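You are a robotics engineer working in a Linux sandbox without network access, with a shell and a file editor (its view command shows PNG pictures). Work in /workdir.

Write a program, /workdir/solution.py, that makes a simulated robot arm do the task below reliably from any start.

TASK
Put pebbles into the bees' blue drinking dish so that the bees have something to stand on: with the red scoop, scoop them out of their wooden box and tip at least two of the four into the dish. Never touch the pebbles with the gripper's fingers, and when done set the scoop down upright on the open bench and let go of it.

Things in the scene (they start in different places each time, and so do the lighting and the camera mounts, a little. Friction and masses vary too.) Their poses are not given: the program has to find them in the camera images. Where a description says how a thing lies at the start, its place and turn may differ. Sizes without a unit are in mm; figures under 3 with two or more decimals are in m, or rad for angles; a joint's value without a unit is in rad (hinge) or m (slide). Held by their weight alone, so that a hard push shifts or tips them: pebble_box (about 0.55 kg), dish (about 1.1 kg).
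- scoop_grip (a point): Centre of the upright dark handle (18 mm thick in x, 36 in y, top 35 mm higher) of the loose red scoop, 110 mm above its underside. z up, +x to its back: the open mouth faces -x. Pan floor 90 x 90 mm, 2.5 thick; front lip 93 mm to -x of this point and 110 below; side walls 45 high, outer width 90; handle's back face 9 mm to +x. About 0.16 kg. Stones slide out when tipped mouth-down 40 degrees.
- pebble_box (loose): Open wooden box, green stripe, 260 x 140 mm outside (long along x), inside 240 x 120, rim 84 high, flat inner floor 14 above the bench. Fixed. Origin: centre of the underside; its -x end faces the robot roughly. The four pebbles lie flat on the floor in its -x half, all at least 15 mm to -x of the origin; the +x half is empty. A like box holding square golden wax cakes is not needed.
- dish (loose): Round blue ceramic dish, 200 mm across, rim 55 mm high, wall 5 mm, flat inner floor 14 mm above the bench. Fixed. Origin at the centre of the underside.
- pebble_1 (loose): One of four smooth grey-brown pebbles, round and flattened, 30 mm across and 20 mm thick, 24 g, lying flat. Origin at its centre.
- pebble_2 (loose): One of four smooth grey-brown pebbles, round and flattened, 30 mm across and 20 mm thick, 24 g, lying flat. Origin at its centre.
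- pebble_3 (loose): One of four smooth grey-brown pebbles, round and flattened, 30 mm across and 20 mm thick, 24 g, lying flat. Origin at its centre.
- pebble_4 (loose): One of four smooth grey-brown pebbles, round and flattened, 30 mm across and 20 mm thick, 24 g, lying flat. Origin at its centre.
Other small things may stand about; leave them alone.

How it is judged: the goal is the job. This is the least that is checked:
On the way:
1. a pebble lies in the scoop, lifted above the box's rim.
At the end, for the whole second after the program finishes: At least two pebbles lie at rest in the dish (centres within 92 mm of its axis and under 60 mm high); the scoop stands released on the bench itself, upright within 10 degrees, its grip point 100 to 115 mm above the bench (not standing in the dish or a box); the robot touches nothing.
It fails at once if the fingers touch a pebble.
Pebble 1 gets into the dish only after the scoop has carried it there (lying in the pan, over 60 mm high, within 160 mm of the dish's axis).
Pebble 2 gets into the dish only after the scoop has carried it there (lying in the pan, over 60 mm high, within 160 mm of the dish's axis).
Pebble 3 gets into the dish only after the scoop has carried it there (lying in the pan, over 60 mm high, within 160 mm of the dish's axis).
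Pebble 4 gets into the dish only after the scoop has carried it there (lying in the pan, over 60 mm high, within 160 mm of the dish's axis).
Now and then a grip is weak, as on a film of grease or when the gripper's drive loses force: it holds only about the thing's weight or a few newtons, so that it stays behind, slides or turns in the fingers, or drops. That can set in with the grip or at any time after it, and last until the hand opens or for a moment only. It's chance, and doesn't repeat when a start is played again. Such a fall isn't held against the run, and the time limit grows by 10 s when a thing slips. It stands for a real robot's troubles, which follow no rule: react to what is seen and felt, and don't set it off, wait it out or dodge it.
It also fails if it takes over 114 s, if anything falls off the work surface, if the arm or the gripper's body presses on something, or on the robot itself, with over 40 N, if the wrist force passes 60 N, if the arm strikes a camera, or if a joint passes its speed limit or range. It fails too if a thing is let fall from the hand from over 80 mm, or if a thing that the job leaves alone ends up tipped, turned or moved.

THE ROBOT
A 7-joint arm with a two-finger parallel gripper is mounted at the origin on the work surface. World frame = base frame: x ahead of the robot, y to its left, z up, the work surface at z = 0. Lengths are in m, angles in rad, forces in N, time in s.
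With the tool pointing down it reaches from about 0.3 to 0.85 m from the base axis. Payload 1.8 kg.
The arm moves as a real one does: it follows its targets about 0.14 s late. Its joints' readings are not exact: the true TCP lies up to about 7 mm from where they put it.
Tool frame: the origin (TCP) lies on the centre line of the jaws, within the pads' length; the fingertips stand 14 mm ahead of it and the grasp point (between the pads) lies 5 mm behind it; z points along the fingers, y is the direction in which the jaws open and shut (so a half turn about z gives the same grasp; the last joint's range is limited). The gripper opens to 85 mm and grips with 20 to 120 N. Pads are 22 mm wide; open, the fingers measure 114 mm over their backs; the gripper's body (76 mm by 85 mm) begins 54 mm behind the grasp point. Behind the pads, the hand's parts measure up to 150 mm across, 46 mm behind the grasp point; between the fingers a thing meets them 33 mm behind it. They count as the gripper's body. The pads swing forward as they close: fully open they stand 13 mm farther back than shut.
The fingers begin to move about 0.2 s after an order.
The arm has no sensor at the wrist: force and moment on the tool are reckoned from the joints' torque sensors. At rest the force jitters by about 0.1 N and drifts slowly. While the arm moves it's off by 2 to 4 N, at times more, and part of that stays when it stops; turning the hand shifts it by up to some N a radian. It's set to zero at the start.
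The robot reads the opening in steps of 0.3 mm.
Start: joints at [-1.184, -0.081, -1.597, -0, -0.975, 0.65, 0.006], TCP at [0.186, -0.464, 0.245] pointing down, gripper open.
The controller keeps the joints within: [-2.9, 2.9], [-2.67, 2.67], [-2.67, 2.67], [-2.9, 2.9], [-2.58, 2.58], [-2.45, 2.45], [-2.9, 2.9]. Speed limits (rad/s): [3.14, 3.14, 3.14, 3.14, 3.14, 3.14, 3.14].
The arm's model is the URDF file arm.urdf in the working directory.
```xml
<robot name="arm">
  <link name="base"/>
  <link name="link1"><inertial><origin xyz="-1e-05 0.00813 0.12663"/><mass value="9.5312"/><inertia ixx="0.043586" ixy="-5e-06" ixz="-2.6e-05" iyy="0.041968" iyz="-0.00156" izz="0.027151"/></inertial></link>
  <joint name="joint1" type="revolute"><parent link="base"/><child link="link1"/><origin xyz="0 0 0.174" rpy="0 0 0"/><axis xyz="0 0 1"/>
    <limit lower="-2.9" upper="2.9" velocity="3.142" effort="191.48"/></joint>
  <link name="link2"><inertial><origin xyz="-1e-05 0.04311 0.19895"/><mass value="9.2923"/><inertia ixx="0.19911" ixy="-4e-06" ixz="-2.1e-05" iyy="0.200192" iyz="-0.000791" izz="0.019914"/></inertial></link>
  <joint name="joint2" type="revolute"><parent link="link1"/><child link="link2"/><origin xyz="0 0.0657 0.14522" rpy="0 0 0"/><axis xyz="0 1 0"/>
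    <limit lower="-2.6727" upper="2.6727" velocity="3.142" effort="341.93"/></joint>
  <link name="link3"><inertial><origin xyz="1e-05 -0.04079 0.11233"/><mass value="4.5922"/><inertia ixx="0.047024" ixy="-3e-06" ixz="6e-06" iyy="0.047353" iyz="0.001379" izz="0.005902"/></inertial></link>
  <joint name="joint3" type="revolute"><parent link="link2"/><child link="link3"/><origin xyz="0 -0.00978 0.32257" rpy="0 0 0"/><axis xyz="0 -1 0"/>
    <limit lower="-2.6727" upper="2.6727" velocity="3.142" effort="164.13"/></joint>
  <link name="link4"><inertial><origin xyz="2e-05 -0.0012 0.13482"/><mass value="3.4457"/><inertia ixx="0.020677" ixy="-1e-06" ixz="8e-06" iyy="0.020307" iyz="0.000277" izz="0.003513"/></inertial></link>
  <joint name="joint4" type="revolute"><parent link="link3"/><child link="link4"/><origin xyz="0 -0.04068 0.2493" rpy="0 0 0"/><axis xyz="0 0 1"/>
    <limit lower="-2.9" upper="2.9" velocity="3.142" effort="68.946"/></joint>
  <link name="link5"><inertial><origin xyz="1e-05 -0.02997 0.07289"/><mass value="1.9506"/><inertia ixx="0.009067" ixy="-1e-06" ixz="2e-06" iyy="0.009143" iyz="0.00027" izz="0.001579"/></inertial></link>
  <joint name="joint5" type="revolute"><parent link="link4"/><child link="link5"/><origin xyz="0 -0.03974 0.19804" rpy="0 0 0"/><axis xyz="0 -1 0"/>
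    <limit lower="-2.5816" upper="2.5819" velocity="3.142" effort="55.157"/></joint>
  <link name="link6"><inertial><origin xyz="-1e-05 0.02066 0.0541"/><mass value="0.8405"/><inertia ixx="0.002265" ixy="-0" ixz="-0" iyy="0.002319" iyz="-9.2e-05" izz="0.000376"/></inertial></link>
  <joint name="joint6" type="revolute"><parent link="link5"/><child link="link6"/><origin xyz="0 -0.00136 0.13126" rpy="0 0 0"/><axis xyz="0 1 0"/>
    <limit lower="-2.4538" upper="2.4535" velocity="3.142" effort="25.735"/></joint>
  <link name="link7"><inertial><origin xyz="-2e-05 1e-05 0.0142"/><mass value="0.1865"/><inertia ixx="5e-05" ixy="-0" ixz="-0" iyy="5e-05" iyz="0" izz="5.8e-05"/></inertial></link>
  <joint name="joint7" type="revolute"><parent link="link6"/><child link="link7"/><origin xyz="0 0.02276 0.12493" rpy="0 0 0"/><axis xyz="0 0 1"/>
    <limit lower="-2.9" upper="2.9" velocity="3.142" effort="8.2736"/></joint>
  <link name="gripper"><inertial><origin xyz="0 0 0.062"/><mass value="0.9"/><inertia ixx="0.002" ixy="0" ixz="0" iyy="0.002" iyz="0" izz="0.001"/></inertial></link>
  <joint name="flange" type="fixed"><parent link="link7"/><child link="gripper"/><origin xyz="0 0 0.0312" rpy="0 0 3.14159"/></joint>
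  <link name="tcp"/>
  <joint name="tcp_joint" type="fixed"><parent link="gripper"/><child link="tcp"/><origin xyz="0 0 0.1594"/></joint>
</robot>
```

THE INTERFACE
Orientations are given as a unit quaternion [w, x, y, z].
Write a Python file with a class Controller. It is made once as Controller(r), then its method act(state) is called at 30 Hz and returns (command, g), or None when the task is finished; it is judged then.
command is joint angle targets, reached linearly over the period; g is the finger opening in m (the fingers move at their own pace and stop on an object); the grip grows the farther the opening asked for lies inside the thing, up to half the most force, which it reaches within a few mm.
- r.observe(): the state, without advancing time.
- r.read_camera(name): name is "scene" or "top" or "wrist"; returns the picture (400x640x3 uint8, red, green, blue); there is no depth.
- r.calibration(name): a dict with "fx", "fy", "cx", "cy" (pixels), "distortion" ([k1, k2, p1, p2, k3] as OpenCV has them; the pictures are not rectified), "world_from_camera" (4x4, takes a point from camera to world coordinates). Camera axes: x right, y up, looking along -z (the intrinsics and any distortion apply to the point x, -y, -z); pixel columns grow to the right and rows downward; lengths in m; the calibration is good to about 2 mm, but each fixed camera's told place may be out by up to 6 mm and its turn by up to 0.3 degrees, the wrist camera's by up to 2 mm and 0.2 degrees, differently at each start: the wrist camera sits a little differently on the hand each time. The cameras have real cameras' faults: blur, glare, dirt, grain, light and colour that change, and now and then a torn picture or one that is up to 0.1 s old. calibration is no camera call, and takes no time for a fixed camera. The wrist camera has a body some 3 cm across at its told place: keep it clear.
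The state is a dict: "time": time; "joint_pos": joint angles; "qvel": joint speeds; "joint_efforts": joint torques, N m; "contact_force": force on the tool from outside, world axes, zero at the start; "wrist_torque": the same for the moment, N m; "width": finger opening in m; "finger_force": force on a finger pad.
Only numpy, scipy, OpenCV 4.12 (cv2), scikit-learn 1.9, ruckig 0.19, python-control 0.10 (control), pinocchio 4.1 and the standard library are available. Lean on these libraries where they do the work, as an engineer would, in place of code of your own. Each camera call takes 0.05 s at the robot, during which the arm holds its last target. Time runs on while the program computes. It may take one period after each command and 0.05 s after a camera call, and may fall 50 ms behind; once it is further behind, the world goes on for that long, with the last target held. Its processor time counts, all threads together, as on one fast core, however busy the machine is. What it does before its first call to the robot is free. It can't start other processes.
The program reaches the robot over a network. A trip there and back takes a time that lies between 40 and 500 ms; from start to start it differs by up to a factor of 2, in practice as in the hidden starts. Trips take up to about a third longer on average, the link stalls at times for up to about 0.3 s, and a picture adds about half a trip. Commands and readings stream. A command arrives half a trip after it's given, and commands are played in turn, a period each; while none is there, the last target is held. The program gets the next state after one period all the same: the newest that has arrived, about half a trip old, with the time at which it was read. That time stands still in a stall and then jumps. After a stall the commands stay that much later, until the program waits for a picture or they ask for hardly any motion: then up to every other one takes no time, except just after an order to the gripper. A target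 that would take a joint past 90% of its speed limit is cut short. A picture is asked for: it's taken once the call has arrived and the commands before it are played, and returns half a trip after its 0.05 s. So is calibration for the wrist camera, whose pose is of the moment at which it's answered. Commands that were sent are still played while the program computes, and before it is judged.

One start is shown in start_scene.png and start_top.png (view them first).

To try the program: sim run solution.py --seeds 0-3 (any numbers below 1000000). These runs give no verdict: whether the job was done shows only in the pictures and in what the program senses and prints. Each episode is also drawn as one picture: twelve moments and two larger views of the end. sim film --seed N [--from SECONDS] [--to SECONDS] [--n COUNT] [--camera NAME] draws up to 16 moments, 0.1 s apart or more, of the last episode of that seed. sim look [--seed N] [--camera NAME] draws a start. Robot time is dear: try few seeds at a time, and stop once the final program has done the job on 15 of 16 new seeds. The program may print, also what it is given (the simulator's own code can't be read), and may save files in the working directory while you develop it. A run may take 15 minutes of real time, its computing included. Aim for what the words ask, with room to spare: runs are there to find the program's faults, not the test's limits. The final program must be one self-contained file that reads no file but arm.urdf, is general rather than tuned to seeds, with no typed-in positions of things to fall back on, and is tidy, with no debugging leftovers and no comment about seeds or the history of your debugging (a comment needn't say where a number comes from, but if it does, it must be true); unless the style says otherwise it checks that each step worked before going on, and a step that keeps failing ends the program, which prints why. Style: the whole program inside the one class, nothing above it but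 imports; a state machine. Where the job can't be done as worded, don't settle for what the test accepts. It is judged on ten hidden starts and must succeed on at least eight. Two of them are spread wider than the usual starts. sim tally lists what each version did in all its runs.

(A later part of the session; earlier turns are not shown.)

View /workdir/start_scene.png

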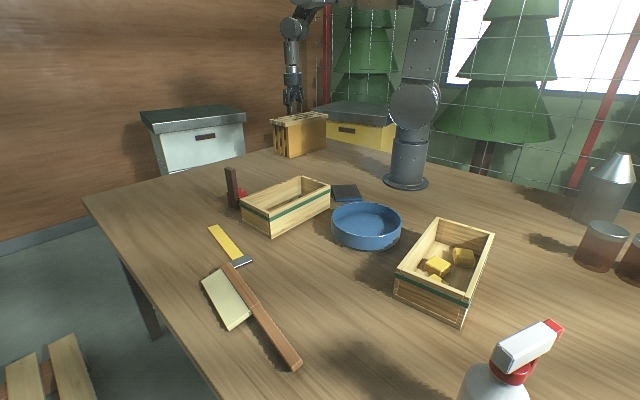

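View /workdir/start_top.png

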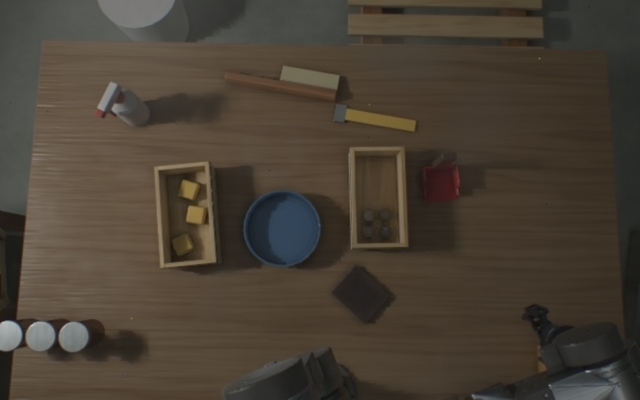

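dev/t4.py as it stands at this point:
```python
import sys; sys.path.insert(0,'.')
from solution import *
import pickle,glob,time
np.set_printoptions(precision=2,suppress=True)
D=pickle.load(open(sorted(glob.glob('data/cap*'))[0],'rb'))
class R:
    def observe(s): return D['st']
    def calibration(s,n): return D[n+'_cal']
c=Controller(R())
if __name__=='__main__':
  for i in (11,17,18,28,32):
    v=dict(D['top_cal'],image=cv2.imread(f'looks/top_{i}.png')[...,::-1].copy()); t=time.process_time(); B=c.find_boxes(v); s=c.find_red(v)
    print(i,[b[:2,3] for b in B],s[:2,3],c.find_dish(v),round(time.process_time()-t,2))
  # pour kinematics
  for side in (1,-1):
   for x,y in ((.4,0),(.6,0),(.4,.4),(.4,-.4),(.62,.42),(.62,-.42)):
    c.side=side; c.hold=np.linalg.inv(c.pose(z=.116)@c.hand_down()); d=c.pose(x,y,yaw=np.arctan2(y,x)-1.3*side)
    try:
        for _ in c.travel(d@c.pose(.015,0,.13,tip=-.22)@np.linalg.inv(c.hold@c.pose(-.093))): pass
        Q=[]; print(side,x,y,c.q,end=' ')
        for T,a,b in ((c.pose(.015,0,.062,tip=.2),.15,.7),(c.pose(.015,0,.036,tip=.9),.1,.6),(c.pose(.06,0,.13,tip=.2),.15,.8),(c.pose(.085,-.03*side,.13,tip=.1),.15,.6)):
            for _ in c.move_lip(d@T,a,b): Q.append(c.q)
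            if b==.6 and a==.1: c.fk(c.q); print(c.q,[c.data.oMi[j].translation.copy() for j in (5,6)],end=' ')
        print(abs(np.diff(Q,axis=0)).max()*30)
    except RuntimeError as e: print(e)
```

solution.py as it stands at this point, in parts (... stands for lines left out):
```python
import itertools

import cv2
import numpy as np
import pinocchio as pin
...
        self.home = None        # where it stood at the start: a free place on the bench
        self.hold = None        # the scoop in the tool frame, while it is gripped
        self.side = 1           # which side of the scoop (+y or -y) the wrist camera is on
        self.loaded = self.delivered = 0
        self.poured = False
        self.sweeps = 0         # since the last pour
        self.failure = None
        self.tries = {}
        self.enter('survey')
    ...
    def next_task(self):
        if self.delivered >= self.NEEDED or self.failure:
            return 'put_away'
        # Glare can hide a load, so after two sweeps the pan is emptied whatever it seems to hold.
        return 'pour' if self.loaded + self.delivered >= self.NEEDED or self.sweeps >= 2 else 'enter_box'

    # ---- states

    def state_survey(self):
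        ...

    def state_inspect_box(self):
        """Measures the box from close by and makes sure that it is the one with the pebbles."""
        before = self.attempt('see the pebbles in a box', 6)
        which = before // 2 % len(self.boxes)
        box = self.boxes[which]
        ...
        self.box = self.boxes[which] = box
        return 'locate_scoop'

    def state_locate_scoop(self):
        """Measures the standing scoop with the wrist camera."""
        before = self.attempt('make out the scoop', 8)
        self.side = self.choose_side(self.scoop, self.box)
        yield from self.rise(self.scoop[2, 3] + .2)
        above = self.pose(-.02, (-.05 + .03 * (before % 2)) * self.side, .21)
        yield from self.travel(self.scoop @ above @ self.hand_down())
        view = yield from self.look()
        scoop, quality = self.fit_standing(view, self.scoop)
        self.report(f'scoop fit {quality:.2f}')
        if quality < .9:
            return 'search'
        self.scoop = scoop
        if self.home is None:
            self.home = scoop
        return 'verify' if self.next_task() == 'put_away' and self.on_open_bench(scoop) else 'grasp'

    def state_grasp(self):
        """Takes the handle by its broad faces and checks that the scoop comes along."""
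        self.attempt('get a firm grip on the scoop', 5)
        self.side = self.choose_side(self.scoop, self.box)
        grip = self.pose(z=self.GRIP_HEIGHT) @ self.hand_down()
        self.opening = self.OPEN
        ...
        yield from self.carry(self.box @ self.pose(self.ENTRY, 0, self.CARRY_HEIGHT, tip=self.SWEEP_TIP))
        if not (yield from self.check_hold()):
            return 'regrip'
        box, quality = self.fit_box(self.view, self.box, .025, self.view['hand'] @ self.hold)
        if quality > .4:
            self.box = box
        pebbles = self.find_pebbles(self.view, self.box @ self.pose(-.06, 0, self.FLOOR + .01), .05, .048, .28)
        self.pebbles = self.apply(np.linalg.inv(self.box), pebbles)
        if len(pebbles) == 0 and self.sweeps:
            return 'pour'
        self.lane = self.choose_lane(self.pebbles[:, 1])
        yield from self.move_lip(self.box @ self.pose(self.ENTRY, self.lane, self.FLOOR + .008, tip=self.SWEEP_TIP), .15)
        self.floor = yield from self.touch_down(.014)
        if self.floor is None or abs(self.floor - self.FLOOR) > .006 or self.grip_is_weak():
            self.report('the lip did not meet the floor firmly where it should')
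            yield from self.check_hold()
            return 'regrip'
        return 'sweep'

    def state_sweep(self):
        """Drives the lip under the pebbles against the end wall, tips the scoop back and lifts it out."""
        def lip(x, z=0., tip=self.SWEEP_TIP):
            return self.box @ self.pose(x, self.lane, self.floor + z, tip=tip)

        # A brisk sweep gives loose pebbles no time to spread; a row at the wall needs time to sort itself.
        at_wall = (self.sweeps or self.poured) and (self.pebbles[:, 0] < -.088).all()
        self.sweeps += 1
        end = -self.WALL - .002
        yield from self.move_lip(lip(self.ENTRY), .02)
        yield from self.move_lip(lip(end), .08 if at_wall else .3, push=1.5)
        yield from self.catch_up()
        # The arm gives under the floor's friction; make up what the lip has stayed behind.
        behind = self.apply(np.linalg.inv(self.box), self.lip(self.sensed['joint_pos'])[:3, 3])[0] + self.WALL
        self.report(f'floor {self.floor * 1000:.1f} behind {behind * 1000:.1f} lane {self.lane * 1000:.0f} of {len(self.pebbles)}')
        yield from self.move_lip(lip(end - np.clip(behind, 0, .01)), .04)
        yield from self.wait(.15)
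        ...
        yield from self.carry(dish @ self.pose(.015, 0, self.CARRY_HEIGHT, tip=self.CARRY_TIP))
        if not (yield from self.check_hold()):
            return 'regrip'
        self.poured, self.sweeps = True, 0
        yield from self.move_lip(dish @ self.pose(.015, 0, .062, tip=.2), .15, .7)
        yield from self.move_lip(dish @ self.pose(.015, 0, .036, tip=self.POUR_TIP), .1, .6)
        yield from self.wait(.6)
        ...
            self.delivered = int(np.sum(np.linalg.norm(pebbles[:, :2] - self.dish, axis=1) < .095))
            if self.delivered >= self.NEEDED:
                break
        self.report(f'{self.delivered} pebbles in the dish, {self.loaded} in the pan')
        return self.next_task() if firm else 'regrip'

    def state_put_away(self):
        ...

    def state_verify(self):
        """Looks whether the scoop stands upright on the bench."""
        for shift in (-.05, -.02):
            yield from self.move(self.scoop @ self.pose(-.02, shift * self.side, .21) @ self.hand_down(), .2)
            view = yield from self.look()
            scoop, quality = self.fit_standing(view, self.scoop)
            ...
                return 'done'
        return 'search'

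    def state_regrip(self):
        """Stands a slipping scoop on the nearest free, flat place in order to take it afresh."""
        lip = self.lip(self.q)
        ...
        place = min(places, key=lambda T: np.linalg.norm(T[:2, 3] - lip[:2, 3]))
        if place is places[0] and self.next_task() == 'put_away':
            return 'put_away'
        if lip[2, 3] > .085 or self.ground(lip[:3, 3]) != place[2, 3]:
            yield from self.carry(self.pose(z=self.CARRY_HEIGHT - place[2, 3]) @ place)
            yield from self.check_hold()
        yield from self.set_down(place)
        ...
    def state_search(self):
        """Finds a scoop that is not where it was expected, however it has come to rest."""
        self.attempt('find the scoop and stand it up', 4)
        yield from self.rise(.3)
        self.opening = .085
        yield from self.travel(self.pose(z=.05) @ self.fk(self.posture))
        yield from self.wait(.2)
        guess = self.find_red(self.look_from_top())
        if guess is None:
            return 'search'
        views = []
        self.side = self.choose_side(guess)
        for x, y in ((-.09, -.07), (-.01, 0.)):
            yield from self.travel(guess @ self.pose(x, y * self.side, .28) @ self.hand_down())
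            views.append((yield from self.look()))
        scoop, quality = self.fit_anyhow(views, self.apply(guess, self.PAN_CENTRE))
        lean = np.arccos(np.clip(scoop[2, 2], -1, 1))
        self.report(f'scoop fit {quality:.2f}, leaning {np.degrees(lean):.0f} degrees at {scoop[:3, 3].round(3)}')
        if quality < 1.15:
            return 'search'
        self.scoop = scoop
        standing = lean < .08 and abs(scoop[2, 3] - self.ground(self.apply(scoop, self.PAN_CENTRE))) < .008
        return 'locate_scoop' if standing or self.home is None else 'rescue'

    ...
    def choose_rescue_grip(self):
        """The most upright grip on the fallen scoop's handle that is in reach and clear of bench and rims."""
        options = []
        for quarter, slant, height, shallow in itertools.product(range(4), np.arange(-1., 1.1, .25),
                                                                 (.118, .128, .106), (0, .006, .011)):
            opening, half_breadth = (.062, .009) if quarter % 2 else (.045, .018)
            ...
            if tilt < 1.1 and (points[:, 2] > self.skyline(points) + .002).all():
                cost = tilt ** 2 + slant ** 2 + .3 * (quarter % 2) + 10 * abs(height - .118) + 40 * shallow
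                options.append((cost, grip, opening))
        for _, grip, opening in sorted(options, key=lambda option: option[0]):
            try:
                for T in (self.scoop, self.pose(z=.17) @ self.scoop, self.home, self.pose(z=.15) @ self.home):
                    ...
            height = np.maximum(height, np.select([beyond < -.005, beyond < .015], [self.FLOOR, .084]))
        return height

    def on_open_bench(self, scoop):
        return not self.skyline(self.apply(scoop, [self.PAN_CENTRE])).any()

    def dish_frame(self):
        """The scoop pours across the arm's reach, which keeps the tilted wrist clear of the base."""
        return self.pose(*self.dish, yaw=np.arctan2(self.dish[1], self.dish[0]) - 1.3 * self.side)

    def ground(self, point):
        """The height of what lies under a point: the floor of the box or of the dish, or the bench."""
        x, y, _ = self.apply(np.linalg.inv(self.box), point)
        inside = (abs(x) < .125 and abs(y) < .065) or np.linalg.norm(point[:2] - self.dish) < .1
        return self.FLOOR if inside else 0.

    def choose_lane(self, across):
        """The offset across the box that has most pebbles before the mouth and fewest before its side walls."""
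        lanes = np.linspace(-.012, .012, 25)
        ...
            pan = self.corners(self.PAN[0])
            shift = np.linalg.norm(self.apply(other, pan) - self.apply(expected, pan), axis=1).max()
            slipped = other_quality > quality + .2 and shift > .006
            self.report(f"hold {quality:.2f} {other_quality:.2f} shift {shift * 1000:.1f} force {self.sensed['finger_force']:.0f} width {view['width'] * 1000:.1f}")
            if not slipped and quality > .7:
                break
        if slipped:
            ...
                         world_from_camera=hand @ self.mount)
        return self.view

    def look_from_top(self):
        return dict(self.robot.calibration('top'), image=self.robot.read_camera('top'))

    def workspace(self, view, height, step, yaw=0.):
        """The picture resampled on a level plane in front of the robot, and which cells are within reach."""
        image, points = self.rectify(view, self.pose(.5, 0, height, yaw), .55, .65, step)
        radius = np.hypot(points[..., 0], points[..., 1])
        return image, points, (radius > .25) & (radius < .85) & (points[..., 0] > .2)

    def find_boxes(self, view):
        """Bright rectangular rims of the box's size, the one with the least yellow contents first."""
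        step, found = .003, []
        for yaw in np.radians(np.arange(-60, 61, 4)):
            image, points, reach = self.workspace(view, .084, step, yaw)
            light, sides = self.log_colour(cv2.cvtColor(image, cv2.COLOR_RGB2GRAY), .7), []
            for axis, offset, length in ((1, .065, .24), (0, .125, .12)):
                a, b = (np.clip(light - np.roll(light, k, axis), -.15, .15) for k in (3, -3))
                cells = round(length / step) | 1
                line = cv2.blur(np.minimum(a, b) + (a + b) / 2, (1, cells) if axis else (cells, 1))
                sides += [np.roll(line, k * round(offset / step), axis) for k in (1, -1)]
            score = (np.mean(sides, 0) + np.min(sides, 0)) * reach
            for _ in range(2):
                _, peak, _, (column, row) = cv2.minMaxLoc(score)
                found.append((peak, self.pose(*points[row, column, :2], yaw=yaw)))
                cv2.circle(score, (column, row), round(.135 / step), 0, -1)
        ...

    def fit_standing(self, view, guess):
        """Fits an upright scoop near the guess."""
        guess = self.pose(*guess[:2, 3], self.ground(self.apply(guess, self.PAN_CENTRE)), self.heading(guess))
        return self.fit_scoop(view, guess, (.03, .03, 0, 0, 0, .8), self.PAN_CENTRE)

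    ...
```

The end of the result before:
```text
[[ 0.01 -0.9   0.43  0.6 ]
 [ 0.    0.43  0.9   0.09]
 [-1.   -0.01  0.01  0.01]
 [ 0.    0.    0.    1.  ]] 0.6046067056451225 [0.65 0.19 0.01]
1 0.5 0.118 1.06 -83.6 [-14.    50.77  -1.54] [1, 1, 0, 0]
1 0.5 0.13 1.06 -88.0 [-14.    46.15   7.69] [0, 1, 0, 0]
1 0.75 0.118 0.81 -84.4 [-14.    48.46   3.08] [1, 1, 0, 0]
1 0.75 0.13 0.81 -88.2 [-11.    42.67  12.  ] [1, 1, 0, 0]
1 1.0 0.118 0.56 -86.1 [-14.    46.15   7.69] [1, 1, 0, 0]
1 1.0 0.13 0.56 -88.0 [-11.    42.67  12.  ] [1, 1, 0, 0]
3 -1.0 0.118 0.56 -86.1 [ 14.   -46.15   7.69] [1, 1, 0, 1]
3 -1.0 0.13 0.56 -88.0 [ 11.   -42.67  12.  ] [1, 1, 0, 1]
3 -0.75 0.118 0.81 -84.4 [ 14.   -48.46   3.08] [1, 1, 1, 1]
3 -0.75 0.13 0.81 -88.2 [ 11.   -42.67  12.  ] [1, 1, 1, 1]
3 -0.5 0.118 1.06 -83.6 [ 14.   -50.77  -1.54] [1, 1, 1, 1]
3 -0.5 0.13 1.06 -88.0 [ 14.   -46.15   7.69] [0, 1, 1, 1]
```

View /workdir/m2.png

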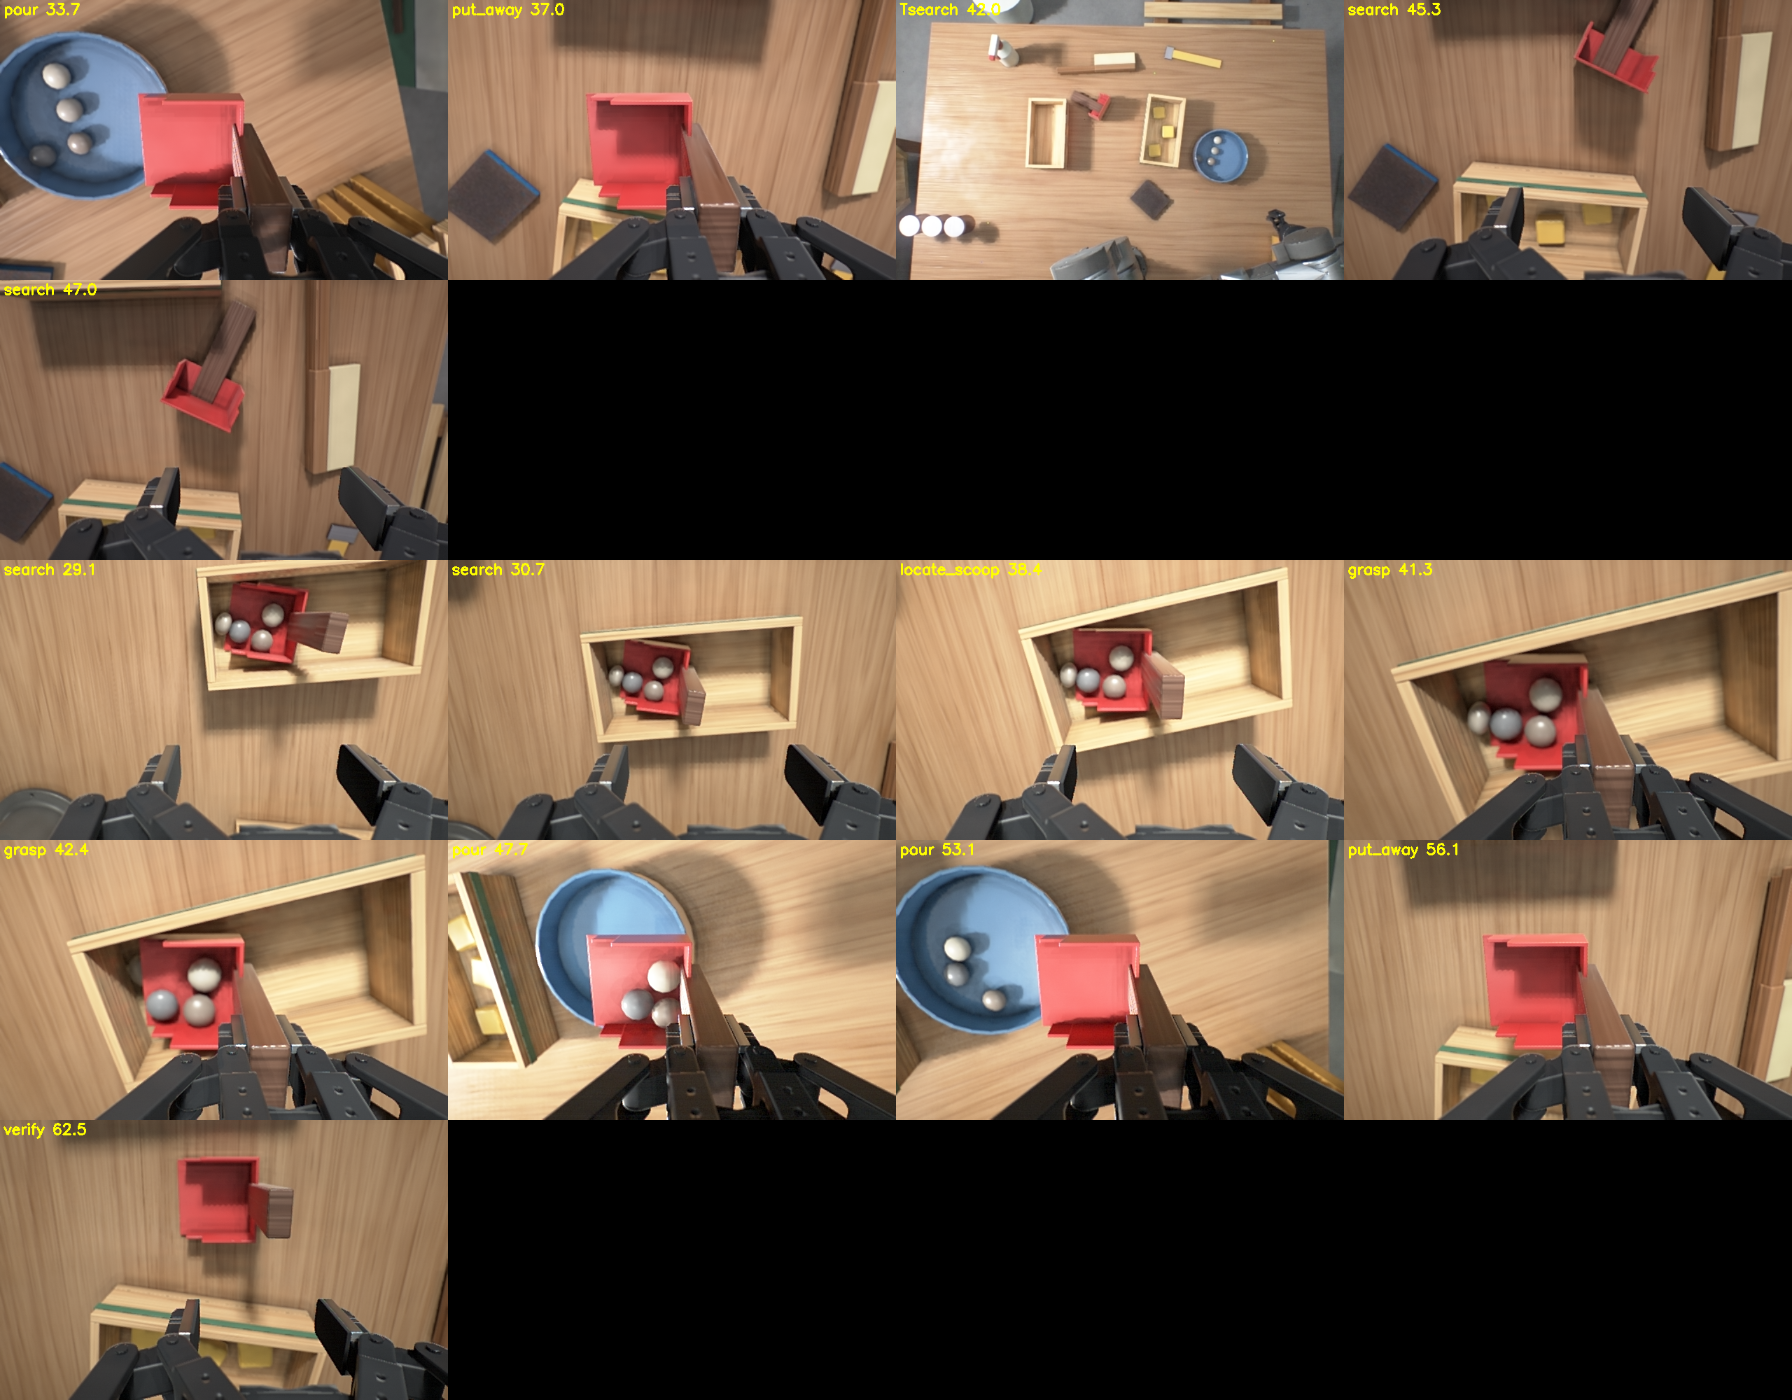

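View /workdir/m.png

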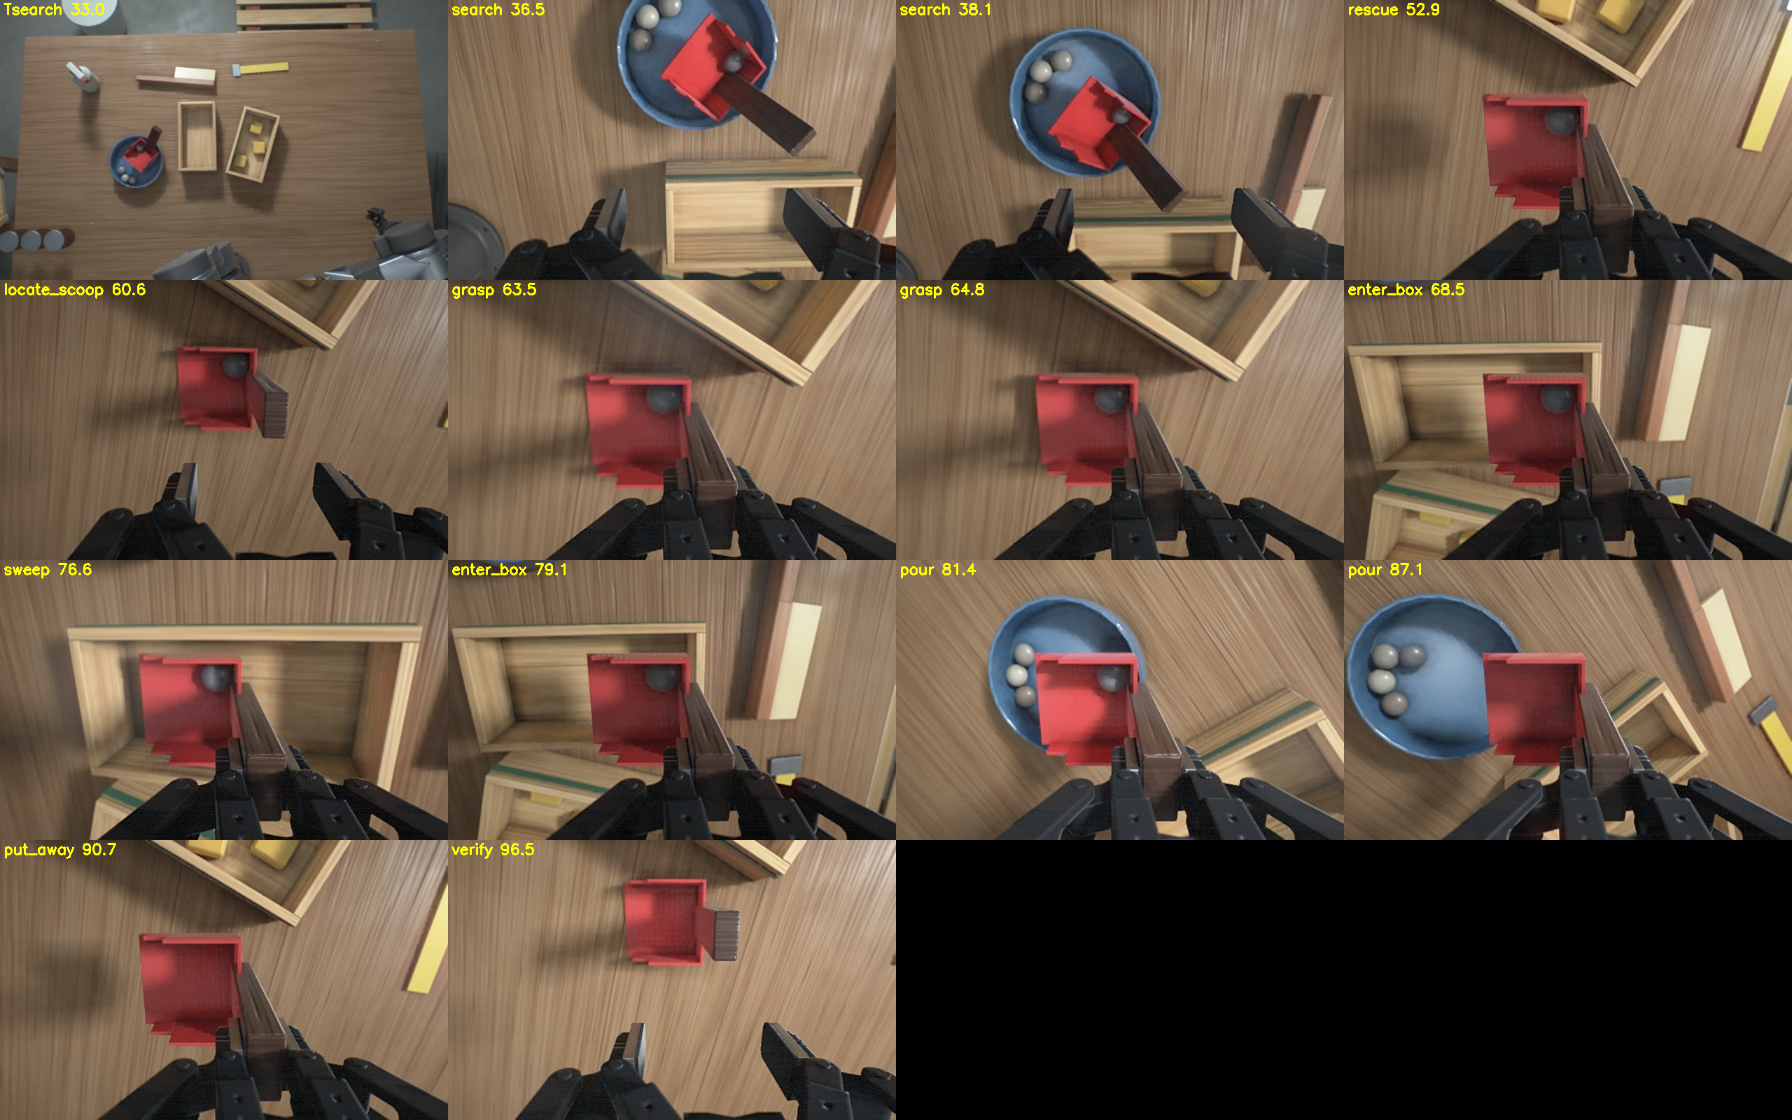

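```bash
cd /workdir; python - <<'E'
s=open('solution.py').read()
def rep(a,b):
    global s
    assert s.count(a)==1,a
    s=s.replace(a,b)
def between(a,b,new):
    global s
    i=s.index(a); j=s.index(b,i); s=s[:i]+new+s[j:]
# bookkeeping
between("        self.loaded = self.delivered = 0\n","        self.failure = None","""        self.view = None        # the latest wrist picture
        self.lane = 0.          # offset across the box of the next sweep
        self.pebbles = None     # those seen in the box, in its frame
        self.loaded = self.delivered = 0
        self.sweeps = 0         # since the dish was last counted
        self.poured = self.pour_due = False
""")
between("        # Glare can hide","    # ---- states","""        return 'pour' if self.pour_due or self.loaded + self.delivered >= self.NEEDED else 'enter_box'

""")
rep("        self.poured, self.sweeps = True, 0\n","        self.poured = self.pour_due = True\n")
rep("        self.report(f'{self.delivered} pebbles in the dish, {self.loaded} in the pan')\n","        self.sweeps, self.pour_due = 0, False\n        self.report(f'{self.delivered} pebbles in the dish, {self.loaded} in the pan')\n")
rep("        self.sweeps += 1\n","""        self.sweeps += 1
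        self.pour_due = self.sweeps >= 2    # glare can hide a load, so the pan is then emptied whatever it seems to hold
""")
# survey / inspect
between("        before = self.attempt('see the pebbles in a box'","    def state_locate_scoop","""        self.attempt('see the pebbles in a box', 3)
        for which, box in enumerate(self.boxes):
            self.side = self.choose_side(box)
            for shift in (0, .05):
                yield from self.travel(box @ self.pose(-shift, (shift / 2 - .03) * self.side, .23) @ self.hand_down())
                view = yield from self.look()
                fitted, quality = self.fit_box(view, box, .025)
                if quality > .45 and len(self.pebbles_in_box(view, fitted)) >= 2:
                    self.box = self.boxes[which] = fitted
                    return 'locate_scoop'
        yield from self.park()
        return 'survey'

""")
between("        before = self.attempt('make out the scoop'","        self.scoop = scoop\n        if self.home","""        self.attempt('make out the scoop', 8)
        scoop = yield from self.sight_scoop()
        if scoop is None:
            return 'search'
""")
between("        for shift in (-.05, -.02):\n            yield from self.move(self.scoop","    def state_regrip","""        scoop = yield from self.sight_scoop()
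        if scoop is None or self.ground(scoop) > 0:
            return 'search'
        self.report(f'failed: {self.failure}' if self.failure else
                    f'done: {self.delivered} pebbles in the dish, the scoop stands on the bench')
        return 'done'

""")
rep("and self.on_open_bench(scoop) else","and self.ground(scoop) == 0 else")
between("    def on_open_bench","    def dish_frame","")
between("    def ground(self, point)","    def choose_lane",'''    def ground(self, scoop):
        """The height of what lies under the middle of the pan."""
        return self.skyline(self.apply(scoop, [self.PAN_CENTRE]))[0]

''')
rep("self.ground(self.apply(guess, self.PAN_CENTRE))","self.ground(guess)")
rep("self.ground(self.apply(scoop, self.PAN_CENTRE))","self.ground(scoop)")
rep("""        self.side = self.choose_side(self.scoop, self.box)
        grip =""","""        self.side = self.choose_side(self.scoop, self.box, self.home)
        grip =""")
rep("    def look_from_top(self):\n        return dict(self.robot.calibration('top'), image=self.robot.read_camera('top'))\n",'''    def look_from_top(self):
        """The median of three pictures, which removes a torn one."""
        image = np.median([self.robot.read_camera('top') for _ in range(3)], axis=0).astype(np.uint8)
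        return dict(self.robot.calibration('top'), image=image)

    def sight_scoop(self):
        """The placement of the scoop standing upright near where it is expected, or None."""
        self.side = self.choose_side(self.scoop, self.box)
        yield from self.rise(self.scoop[2, 3] + .19)
        for x, y in ((-.02, -.05), (-.05, -.02)):
            yield from self.travel(self.scoop @ self.pose(x, y * self.side, .21) @ self.hand_down())
            view = yield from self.look()
            scoop, quality = self.fit_standing(view, self.scoop)
            if quality > 1.05:
                return scoop
        self.report('the scoop is not standing where it was expected')
        return None

    def pebbles_in_box(self, view, box):
        """The pebbles in the box's near half, in the box's frame."""
        pebbles = self.find_pebbles(view, box @ self.pose(-.06, 0, self.FLOOR + .01), .05, .048, .26)
        return self.apply(np.linalg.inv(box), pebbles)
''')
# enter box
between("        box, quality = self.fit_box(self.view","    def state_sweep","""        box, quality = self.fit_box(self.view, self.box, .025, self.view['hand'] @ self.hold)
        if quality < .45 or np.linalg.norm(box[:2, 3] - self.box[:2, 3]) > .005:
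            view = yield from self.look()
            box, quality = self.fit_box(view, self.box, .04, view['hand'] @ self.hold)
        if quality > .45:
            self.box[:] = box
        self.pebbles = self.pebbles_in_box(self.view, self.box)
        if len(self.pebbles) == 0 and self.sweeps:
            return 'pour'
        self.lane = self.choose_lane(self.pebbles[:, 1])
        yield from self.move_lip(self.in_box(self.ENTRY, .008), .15)
        floor = yield from self.touch_down(.014)
        if floor is None or abs(floor - self.FLOOR) > .0065 or self.grip_is_weak():
            self.report('the lip did not meet the floor firmly where it should')
            yield from self.check_hold()
            return 'regrip'
        self.hold = self.hold @ self.pose(z=self.FLOOR - floor)
        return 'sweep'

""")
between("        def lip(x, z=0.","        # A brisk","")
s=s.replace("self.move_lip(lip(","self.move_lip(self.in_box(")
between("        self.report(f'floor {","        yield from self.move_lip(self.in_box(end - np","")
rep("    def dish_frame",'''    def in_box(self, x, z=0., tip=SWEEP_TIP):
        """A placement of the lip in the sweep's lane, z above the floor of the box."""
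        return self.box @ self.pose(x, self.lane, self.FLOOR + z, tip=tip)

    def dish_frame''')
rep("        if lip[2, 3] > .085 or self.ground(lip[:3, 3]) != place[2, 3]:\n","""        way = np.linspace(lip[:3, 3], place[:3, 3], 100)
        if lip[2, 3] > .085 or self.skyline(way).max() > place[2, 3]:
""")
between("            self.report(f\"hold {","            if not slipped and quality","")
rep("""        yield from self.rise(.3)
        self.opening = .085
        yield from self.travel(self.pose(z=.05) @ self.fk(self.posture))
        yield from self.wait(.2)
""","""        yield from self.park()
""")
rep("    def rise(",'''    def park(self):
        """Takes the empty hand out of the top camera's view."""
        yield from self.rise(.3)
        self.opening = .085
        yield from self.travel(self.pose(z=.05) @ self.fk(self.posture))
        yield from self.wait(.2)

    def rise(''')
rep("((-.09, -.07), (-.01, 0.))","((-.09, -.05), (-.01, 0.))")
rep("""        self.report(f'scoop fit {quality:.2f}, leaning {np.degrees(lean):.0f} degrees at {scoop[:3, 3].round(3)}')
        if quality < 1.15:
            return 'search'
""","""        if quality < 1.15:
            return 'search'
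        self.report(f'found the scoop, leaning {np.degrees(lean):.0f} degrees')
""")
between("        for quarter, slant, height, shallow","        for _, grip, opening in sorted","""        for quarter, slant, height, shallow in itertools.product(range(4), np.arange(-1.25, 1.3, .25),
                                                                 (.118, .128, .1, .082), (0, .006, .011)):
            opening, half_breadth = (.062, .009) if quarter % 2 else (.045, .018)
            sin, cos = abs(np.sin(slant)) + 1e-9, np.cos(slant)
            if min((.145 - height) * cos + half_breadth * sin, (.03 * cos + half_breadth) / sin) - shallow > .033:
                continue    # the handle would meet the palm
            grip = self.pose(z=height, yaw=quarter * np.pi / 2) @ self.hand_down()
            grip = grip @ self.pose(tip=slant) @ self.pose(z=-shallow)
            tilt = np.arccos(np.clip(-(self.scoop @ grip)[2, 2], -1, 1))
            if tilt > 1.1:
                continue
            hand = self.hand_points(opening)
            points = np.vstack([self.apply(T @ grip @ self.pose(z=-back), hand)
                                for T in (self.scoop, self.home) for back in (0, .03, .06)])
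            if (points[:, 2] > self.skyline(points) + .002).all():
                cost = tilt ** 2 + slant ** 2 + .3 * (quarter % 2) + 10 * abs(height - .118) + 40 * shallow
                options.append((cost, grip, opening))
""")
rep("import itertools\n\nimport cv2","import itertools\n\nimport cv2")
open('solution.py','w').write(s)
E
cat > dev/t9.py <<'E'
import sys; sys.path.insert(0,'.'); sys.path.insert(0,'dev')
from t4 import *
for f in sys.argv[1:]:
  D=pickle.load(open(f,'rb')); P=[(k,x) for k,x in D['pics'].items() if 'search' in k][:3]
  T=np.load(f+'.npy'); o=P[2][1][3]; c.dish=o['dish']; c.box=o['box']; c.boxes=c.find_boxes(list(D['pics'].values())[0][0]); c.boxes[0]=c.box; c.scoop=T; c.home=[x[3]['scoop'] for k,x in D['pics'].items() if 'grasp' in k][0]
  t=time.process_time(); g,op=c.choose_rescue_grip(); print(g[:3],op,(T@g)[:3,2:].T,time.process_time()-t)
E
python dev/t9.py data/r_1799221720.4.pkl data/r_1799220977.7.pkl; python -m pyflakes solution.py 2>/dev/null; awk 'length>120{print FNR": "length}' solution.py; sed -n 1,420p solution.py
```

```text
200: 121
500: 121
647: 128
663: 124
869: 125
import itertools

import cv2
import numpy as np
import pinocchio as pin
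import ruckig
from scipy.optimize import differential_evolution
from scipy.spatial.transform import Rotation


class Controller:
    """Scoops pebbles out of their box and tips them into the dish.

    A state machine: each state_* method is a generator that yields once per control period and
    returns the name of the next state. A RuntimeError means that a step has failed for good.
    """

    DT = 1 / 30
    NEEDED = 2              # pebbles wanted in the dish
    LAST_SWEEP = 78.        # s; no new sweep is begun after this
    FLOOR = .014            # inner floor of box and dish
    WALL = .12              # box centre to the inside of an end wall
    LIP = .093              # handle axis to the scoop's lip
    GRIP_HEIGHT = .116      # TCP above the scoop's underside
    CARRY_HEIGHT = .13      # lip above the bench
    OPEN = .065
    ENTRY = .004            # where along the box the lip is lowered
    SWEEP_TIP, CARRY_TIP, POUR_TIP = .07, -.22, .9

    # Solids as (low corner, high corner). The scoop's frame lies on its underside, below the grip point.
    PAN = (((-.093, -.045, 0), (-.003, .045, .0025)),
           ((-.086, -.045, 0), (-.066, -.042, .024)), ((-.086, .042, 0), (-.066, .045, .024)),
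           ((-.066, -.045, 0), (-.003, -.042, .045)), ((-.066, .042, 0), (-.003, .045, .045)),
           ((-.006, -.045, 0), (-.003, .045, .045)))
    SCOOP = PAN + (((-.009, -.018, .02), (.009, .018, .145)),)
    PAN_CENTRE = np.array([-.045, 0, .018])

    def __init__(self, r):
        cv2.setNumThreads(1)
        self.model = pin.buildModelFromUrdf('arm.urdf')
        self.data = self.model.createData()
        self.tcp = self.model.getFrameId('tcp')
        self.edges = self.wireframe(self.SCOOP)
        self.robot = r
        self.sensed = r.observe()
        self.q = np.array(self.sensed['joint_pos'])
        self.posture = self.q.copy()
        self.opening = .085
        self.lens = r.calibration('wrist')
        self.mount = np.linalg.inv(self.fk(self.q)) @ self.lens['world_from_camera']
        self.boxes = []         # candidates for the pebble box, likeliest first
        self.box = self.dish = None
        self.scoop = None       # where the scoop was last seen or put
        self.home = None        # where it stood at the start: a free place on the bench
        self.hold = None        # the scoop in the tool frame, while it is gripped
        self.side = 1           # which side of the scoop (+y or -y) the wrist camera is on
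        self.view = None        # the latest wrist picture
        self.lane = 0.          # offset across the box of the next sweep
        self.pebbles = None     # those seen in the box, in its frame
        self.loaded = self.delivered = 0
        self.sweeps = 0         # since the dish was last counted
        self.poured = self.pour_due = False
        self.failure = None
        self.tries = {}
        self.enter('survey')

    def act(self, state):
        self.sensed = state
        if self.hold is not None and state['width'] < .01:
            self.report('the scoop has left the fingers')
            self.scoop, self.hold = self.fk(state['joint_pos']) @ self.hold, None
            self.enter('search')
        while self.state != 'done':
            try:
                next(self.steps)
                return self.q.copy(), self.opening
            except StopIteration as result:
                self.enter(result.value)
            except RuntimeError as error:
                self.report(f'giving up: {error}')
                tidy = self.hold is not None and self.failure is None
                self.failure = error
                self.enter('put_away' if tidy else 'done')
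        return None

    def enter(self, state):
        self.state = state
        if state != 'done':
            self.steps = getattr(self, 'state_' + state)()

    def report(self, text):
        print(f"{self.sensed['time']:5.1f} s {self.state}: {text}")

    def attempt(self, what, most):
        """Counts a try at a step and returns how many came before it."""
        before = self.tries.get(what, 0)
        if before >= most:
            raise RuntimeError(f'could not {what} in {most} tries')
        self.tries[what] = before + 1
        return before

    def next_task(self):
        if self.delivered >= self.NEEDED or self.failure:
            return 'put_away'
        return 'pour' if self.pour_due or self.loaded + self.delivered >= self.NEEDED else 'enter_box'

    # ---- states

    def state_survey(self):
        """Finds everything roughly with the top camera."""
        self.attempt('find the things on the bench', 4)
        view = self.look_from_top()
        self.boxes, self.scoop, self.dish = self.find_boxes(view), self.find_red(view), self.find_dish(view)
        if not self.boxes or self.scoop is None or self.dish is None:
            yield from self.wait(.5)
            return 'survey'
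        yield from self.rise(.28)
        return 'inspect_box'

    def state_inspect_box(self):
        """Measures the box from close by and makes sure that it is the one with the pebbles."""
        self.attempt('see the pebbles in a box', 3)
        for which, box in enumerate(self.boxes):
            self.side = self.choose_side(box)
            for shift in (0, .05):
                yield from self.travel(box @ self.pose(-shift, (shift / 2 - .03) * self.side, .23) @ self.hand_down())
                view = yield from self.look()
                fitted, quality = self.fit_box(view, box, .025)
                if quality > .45 and len(self.pebbles_in_box(view, fitted)) >= 2:
                    self.box = self.boxes[which] = fitted
                    return 'locate_scoop'
        yield from self.park()
        return 'survey'

    def state_locate_scoop(self):
        """Measures the standing scoop with the wrist camera."""
        self.attempt('make out the scoop', 8)
        scoop = yield from self.sight_scoop()
        if scoop is None:
            return 'search'
        self.scoop = scoop
        if self.home is None:
            self.home = scoop
        return 'verify' if self.next_task() == 'put_away' and self.ground(scoop) == 0 else 'grasp'

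    def state_grasp(self):
        """Takes the handle by its broad faces and checks that the scoop comes along."""
        self.attempt('get a firm grip on the scoop', 5)
        self.side = self.choose_side(self.scoop, self.box, self.home)
        grip = self.pose(z=self.GRIP_HEIGHT) @ self.hand_down()
        self.opening = self.OPEN
        yield from self.travel(self.scoop @ self.pose(z=.065) @ grip)
        yield from self.move(self.scoop @ grip, .15)
        yield from self.close()
        view = yield from self.look()
        if not .015 < view['width'] < .021 or self.grip_is_weak():
            self.report(f"poor grip: {view['width'] * 1000:.0f} mm wide, {self.sensed['finger_force']:.0f} N")
            yield from self.release()
            return 'locate_scoop'
        scoop = view['hand'] @ np.linalg.inv(grip)
        scoop, _ = self.align(scoop, (.004, .004, 0, 0, 0, .015), self.scoop_score(view, scoop, 4))
        self.hold = np.linalg.inv(view['hand']) @ scoop
        yield from self.move(self.pose(z=.025) @ self.fk(self.q), .1)
        if not (yield from self.check_hold()):
            return 'regrip'
        return self.next_task()

    def state_enter_box(self):
        """Lowers the scoop into the empty end of the box until its lip feels the floor."""
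        self.attempt('scoop up enough pebbles', 5)
        if self.sensed['time'] > self.LAST_SWEEP:
            raise RuntimeError('no time left for another sweep')
        yield from self.carry(self.box @ self.pose(self.ENTRY, 0, self.CARRY_HEIGHT, tip=self.SWEEP_TIP))
        if not (yield from self.check_hold()):
            return 'regrip'
        box, quality = self.fit_box(self.view, self.box, .025, self.view['hand'] @ self.hold)
        if quality < .45 or np.linalg.norm(box[:2, 3] - self.box[:2, 3]) > .005:
            view = yield from self.look()
            box, quality = self.fit_box(view, self.box, .04, view['hand'] @ self.hold)
        if quality > .45:
            self.box[:] = box
        self.pebbles = self.pebbles_in_box(self.view, self.box)
        if len(self.pebbles) == 0 and self.sweeps:
            return 'pour'
        self.lane = self.choose_lane(self.pebbles[:, 1])
        yield from self.move_lip(self.in_box(self.ENTRY, .008), .15)
        floor = yield from self.touch_down(.014)
        if floor is None or abs(floor - self.FLOOR) > .0065 or self.grip_is_weak():
            self.report('the lip did not meet the floor firmly where it should')
            yield from self.check_hold()
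            return 'regrip'
        self.hold = self.hold @ self.pose(z=self.FLOOR - floor)
        return 'sweep'

    def state_sweep(self):
        """Drives the lip under the pebbles against the end wall, tips the scoop back and lifts it out."""
        # A brisk sweep gives loose pebbles no time to spread; a row at the wall needs time to sort itself.
        at_wall = (self.sweeps or self.poured) and (self.pebbles[:, 0] < -.088).all()
        self.sweeps += 1
        self.pour_due = self.sweeps >= 2    # glare can hide a load, so the pan is then emptied whatever it seems to hold
        end = -self.WALL - .002
        yield from self.move_lip(self.in_box(self.ENTRY), .02)
        yield from self.move_lip(self.in_box(end), .08 if at_wall else .3, push=1.5)
        yield from self.catch_up()
        # The arm gives under the floor's friction; make up what the lip has stayed behind.
        behind = self.apply(np.linalg.inv(self.box), self.lip(self.sensed['joint_pos'])[:3, 3])[0] + self.WALL
        yield from self.move_lip(self.in_box(end - np.clip(behind, 0, .01)), .04)
        yield from self.wait(.15)
        yield from self.move_lip(self.in_box(-self.WALL + .001, .03, self.CARRY_TIP), .06, .4)
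        yield from self.move_lip(self.in_box(-self.WALL + .03, .04, self.CARRY_TIP), .1)
        if not (yield from self.check_hold()):
            return 'regrip'
        self.report(f'{self.loaded} pebbles in the pan')
        return self.next_task()

    def state_pour(self):
        """Tips the scoop low over the dish and counts what lies in it."""
        self.attempt('tip the pebbles into the dish', 4)
        dish = self.dish_frame()
        yield from self.carry(dish @ self.pose(.015, 0, self.CARRY_HEIGHT, tip=self.CARRY_TIP))
        if not (yield from self.check_hold()):
            return 'regrip'
        self.poured = self.pour_due = True
        yield from self.move_lip(dish @ self.pose(.015, 0, .062, tip=.2), .15, .7)
        yield from self.move_lip(dish @ self.pose(.015, 0, .036, tip=self.POUR_TIP), .1, .6)
        yield from self.wait(.6)
        yield from self.move_lip(dish @ self.pose(.06, 0, self.CARRY_HEIGHT, tip=.2), .15, .8)
        firm = yield from self.check_hold()
        for back in (.06, .085):
            if back > .06:
                yield from self.move_lip(dish @ self.pose(back, -.03 * self.side, self.CARRY_HEIGHT, tip=.1), .15)
                yield from self.look()
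            pebbles = self.find_pebbles(self.view, dish @ self.pose(z=self.FLOOR + .01), .09, .09)
            self.delivered = int(np.sum(np.linalg.norm(pebbles[:, :2] - self.dish, axis=1) < .095))
            if self.delivered >= self.NEEDED:
                break
        self.sweeps, self.pour_due = 0, False
        self.report(f'{self.delivered} pebbles in the dish, {self.loaded} in the pan')
        return self.next_task() if firm else 'regrip'

    def state_put_away(self):
        """Stands the scoop on the bench where it was found."""
        self.attempt('stand the scoop on the bench', 4)
        place = self.home @ self.pose(-self.LIP)
        yield from self.carry(self.pose(z=self.CARRY_HEIGHT) @ place)
        yield from self.check_hold()
        yield from self.set_down(place)
        return 'verify'

    def state_verify(self):
        """Looks whether the scoop stands upright on the bench."""
        scoop = yield from self.sight_scoop()
        if scoop is None or self.ground(scoop) > 0:
            return 'search'
        self.report(f'failed: {self.failure}' if self.failure else
                    f'done: {self.delivered} pebbles in the dish, the scoop stands on the bench')
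        return 'done'

    def state_regrip(self):
        """Stands a slipping scoop on the nearest free, flat place in order to take it afresh."""
        lip = self.lip(self.q)
        places = [self.home @ self.pose(-self.LIP), self.box @ self.pose(self.ENTRY, 0, self.FLOOR)]
        if not self.poured:
            places.append(self.dish_frame() @ self.pose(-.05, 0, self.FLOOR))
        place = min(places, key=lambda T: np.linalg.norm(T[:2, 3] - lip[:2, 3]))
        if place is places[0] and self.next_task() == 'put_away':
            return 'put_away'
        way = np.linspace(lip[:3, 3], place[:3, 3], 100)
        if lip[2, 3] > .085 or self.skyline(way).max() > place[2, 3]:
            yield from self.carry(self.pose(z=self.CARRY_HEIGHT - place[2, 3]) @ place)
            yield from self.check_hold()
        yield from self.set_down(place)
        return 'locate_scoop'

    def state_search(self):
        """Finds a scoop that is not where it was expected, however it has come to rest."""
        self.attempt('find the scoop and stand it up', 4)
        yield from self.park()
        guess = self.find_red(self.look_from_top())
        if guess is None:
            return 'search'
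        views = []
        self.side = self.choose_side(guess)
        for x, y in ((-.09, -.05), (-.01, 0.)):
            yield from self.travel(guess @ self.pose(x, y * self.side, .28) @ self.hand_down())
            views.append((yield from self.look()))
        scoop, quality = self.fit_anyhow(views, self.apply(guess, self.PAN_CENTRE))
        lean = np.arccos(np.clip(scoop[2, 2], -1, 1))
        if quality < 1.15:
            return 'search'
        self.report(f'found the scoop, leaning {np.degrees(lean):.0f} degrees')
        self.scoop = scoop
        standing = lean < .08 and abs(scoop[2, 3] - self.ground(scoop)) < .008
        return 'locate_scoop' if standing or self.home is None else 'rescue'

    def state_rescue(self):
        """Picks up a fallen or leaning scoop and stands it on the bench."""
        grip, opening = self.choose_rescue_grip()
        self.opening = opening
        yield from self.travel(self.pose(z=.12) @ self.scoop @ grip @ self.pose(z=-.06))
        yield from self.move(self.scoop @ grip @ self.pose(z=-.06), .2)
        yield from self.move(self.scoop @ grip, .08)
        yield from self.close()
        yield from self.wait(.3)
        if self.sensed['width'] < .015:
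            self.report('missed the handle')
            yield from self.release()
            return 'search'
        self.hold = np.linalg.inv(grip)
        yield from self.rise(max(.27, self.fk(self.q)[2, 3] + .1), .1)
        yield from self.travel(self.pose(z=.15) @ self.home @ grip, .55)
        view = yield from self.look()
        scoop, quality = self.fit_scoop(view, view['hand'] @ self.hold, (.008, .008, .01, .15, .15, .1))
        if quality > 1.2:
            self.hold = np.linalg.inv(view['hand']) @ scoop
        yield from self.set_down(self.home @ self.pose(-self.LIP), .015)
        return 'verify' if self.next_task() == 'put_away' else 'locate_scoop'

    # ---- handling the scoop

    def hand_down(self):
        """The tool pointing down, its jaws along x and its camera towards self.side in y."""
        T = np.eye(4)
        T[:3, :3] = [[0, self.side, 0], [self.side, 0, 0], [0, 0, -1]]
        return T

    def choose_side(self, *placements):
        """The camera sees the pan best from +y; it goes to -y if the last joint's range demands it."""
        def strain(side):
            return max(abs(self.wrap(np.arctan2(T[1, 3], T[0, 3]) - self.heading(T) - side * np.pi / 2))
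                       for T in placements)
        return 1 if strain(1) < max(2.65, strain(-1)) else -1

    def hand_points(self, opening):
        """Points, in the tool frame, on the outline of the fingers, the gripper's body and the camera."""
        inner, outer = opening / 2, opening / 2 + .014
        lines = (((.011, inner, .012), (.011, outer, .012)), ((.014, outer, .01), (.014, .075, -.05)),
                 ((.038, 0, -.06), (.038, .043, -.06)), ((.038, .043, -.06), (.038, .043, -.16)))
        points, _ = self.along([np.multiply(line, (x, y, 1)) for line in lines for x in (1, -1) for y in (1, -1)], .005)
        return np.vstack([points, self.mount[:3, 3] + self.corners(((-.025,) * 3, (.025,) * 3))])

    def choose_rescue_grip(self):
        """The most upright grip on the fallen scoop's handle that is in reach and clear of bench and rims."""
        options = []
        for quarter, slant, height, shallow in itertools.product(range(4), np.arange(-1.25, 1.3, .25),
                                                                 (.118, .128, .1, .082), (0, .006, .011)):
            opening, half_breadth = (.062, .009) if quarter % 2 else (.045, .018)
            sin, cos = abs(np.sin(slant)) + 1e-9, np.cos(slant)
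            if min((.145 - height) * cos + half_breadth * sin, (.03 * cos + half_breadth) / sin) - shallow > .033:
                continue    # the handle would meet the palm
            grip = self.pose(z=height, yaw=quarter * np.pi / 2) @ self.hand_down()
            grip = grip @ self.pose(tip=slant) @ self.pose(z=-shallow)
            tilt = np.arccos(np.clip(-(self.scoop @ grip)[2, 2], -1, 1))
            if tilt > 1.1:
                continue
            hand = self.hand_points(opening)
            points = np.vstack([self.apply(T @ grip @ self.pose(z=-back), hand)
                                for T in (self.scoop, self.home) for back in (0, .03, .06)])
            if (points[:, 2] > self.skyline(points) + .002).all():
                cost = tilt ** 2 + slant ** 2 + .3 * (quarter % 2) + 10 * abs(height - .118) + 40 * shallow
                options.append((cost, grip, opening))
        for _, grip, opening in sorted(options, key=lambda option: option[0]):
            try:
                for T in (self.scoop, self.pose(z=.17) @ self.scoop, self.home, self.pose(z=.15) @ self.home):
                    self.joints_for(T @ grip)
                return grip, opening
            except RuntimeError:
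                continue
        raise RuntimeError('the scoop has fallen where its handle cannot be gripped')

    def skyline(self, points):
        """The height of bench, floors and (slightly widened) rims under the points."""
        radius = np.linalg.norm(points[:, :2] - self.dish, axis=1)
        height = np.select([radius < .085, radius < .11], [self.FLOOR, .055])
        for box in self.boxes:
            beyond = (abs(self.apply(np.linalg.inv(box), points)[:, :2]) - (.12, .06)).max(1)
            height = np.maximum(height, np.select([beyond < -.005, beyond < .015], [self.FLOOR, .084]))
        return height

    def in_box(self, x, z=0., tip=SWEEP_TIP):
        """A placement of the lip in the sweep's lane, z above the floor of the box."""
        return self.box @ self.pose(x, self.lane, self.FLOOR + z, tip=tip)

    def dish_frame(self):
        """The scoop pours across the arm's reach, which keeps the tilted wrist clear of the base."""
        return self.pose(*self.dish, yaw=np.arctan2(self.dish[1], self.dish[0]) - 1.3 * self.side)

    def ground(self, scoop):
        """The height of what lies under the middle of the pan."""
        return self.skyline(self.apply(scoop, [self.PAN_CENTRE]))[0]

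    def choose_lane(self, across):
        """The offset across the box that has most pebbles before the mouth and fewest before its side walls."""
        lanes = np.linspace(-.012, .012, 25)
        off = abs(across - lanes[:, None])
        caught, jamming = np.clip((.036 - off) / .009, 0, 1), np.clip(1 - abs(off - .0435) / .015, 0, 1)
        return lanes[np.argmax((caught - 1.5 * jamming).sum(1) - 10 * abs(lanes))]

    def grip_is_weak(self):
        return self.sensed['finger_force'] < 35

    def lip(self, q):
        return self.fk(q) @ self.hold @ self.pose(-self.LIP)

    def move_lip(self, T, speed, turn=.6, push=.6):
        tool = self.hold @ self.pose(-self.LIP)
        yield from self.move(T, speed, turn, push, tool)

    def carry(self, T):
        """Lifts the scoop clear of the rims and brings its lip to T."""
        lip = self.lip(self.q)
        if lip[2, 3] < self.CARRY_HEIGHT - .01:
            yield from self.move_lip(self.pose(z=self.CARRY_HEIGHT - lip[2, 3]) @ lip, .2)
        yield from self.travel(T @ np.linalg.inv(self.hold @ self.pose(-self.LIP)), .55)

    def touch_down(self, depth):
        """Lowers the scoop by up to depth until it bears on something; returns the lip's height there."""
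        yield from self.catch_up()
        start, rest = self.fk(self.q), self.sensed['contact_force'][2]
        lowered = 0.
Traceback (most recent call last):
  File "/workdir/dev/t9.py", line 6, in <module>
    t=time.process_time(); g,op=c.choose_rescue_grip(); print(g[:3],op,(T@g)[:3,2:].T,time.process_time()-t)
                                ~~~~~~~~~~~~~~~~~~~~^^
  File "/workdir/solution.py", line 369, in choose_rescue_grip
    raise RuntimeError('the scoop has fallen where its handle cannot be gripped')
RuntimeError: the scoop has fallen where its handle cannot be gripped
```

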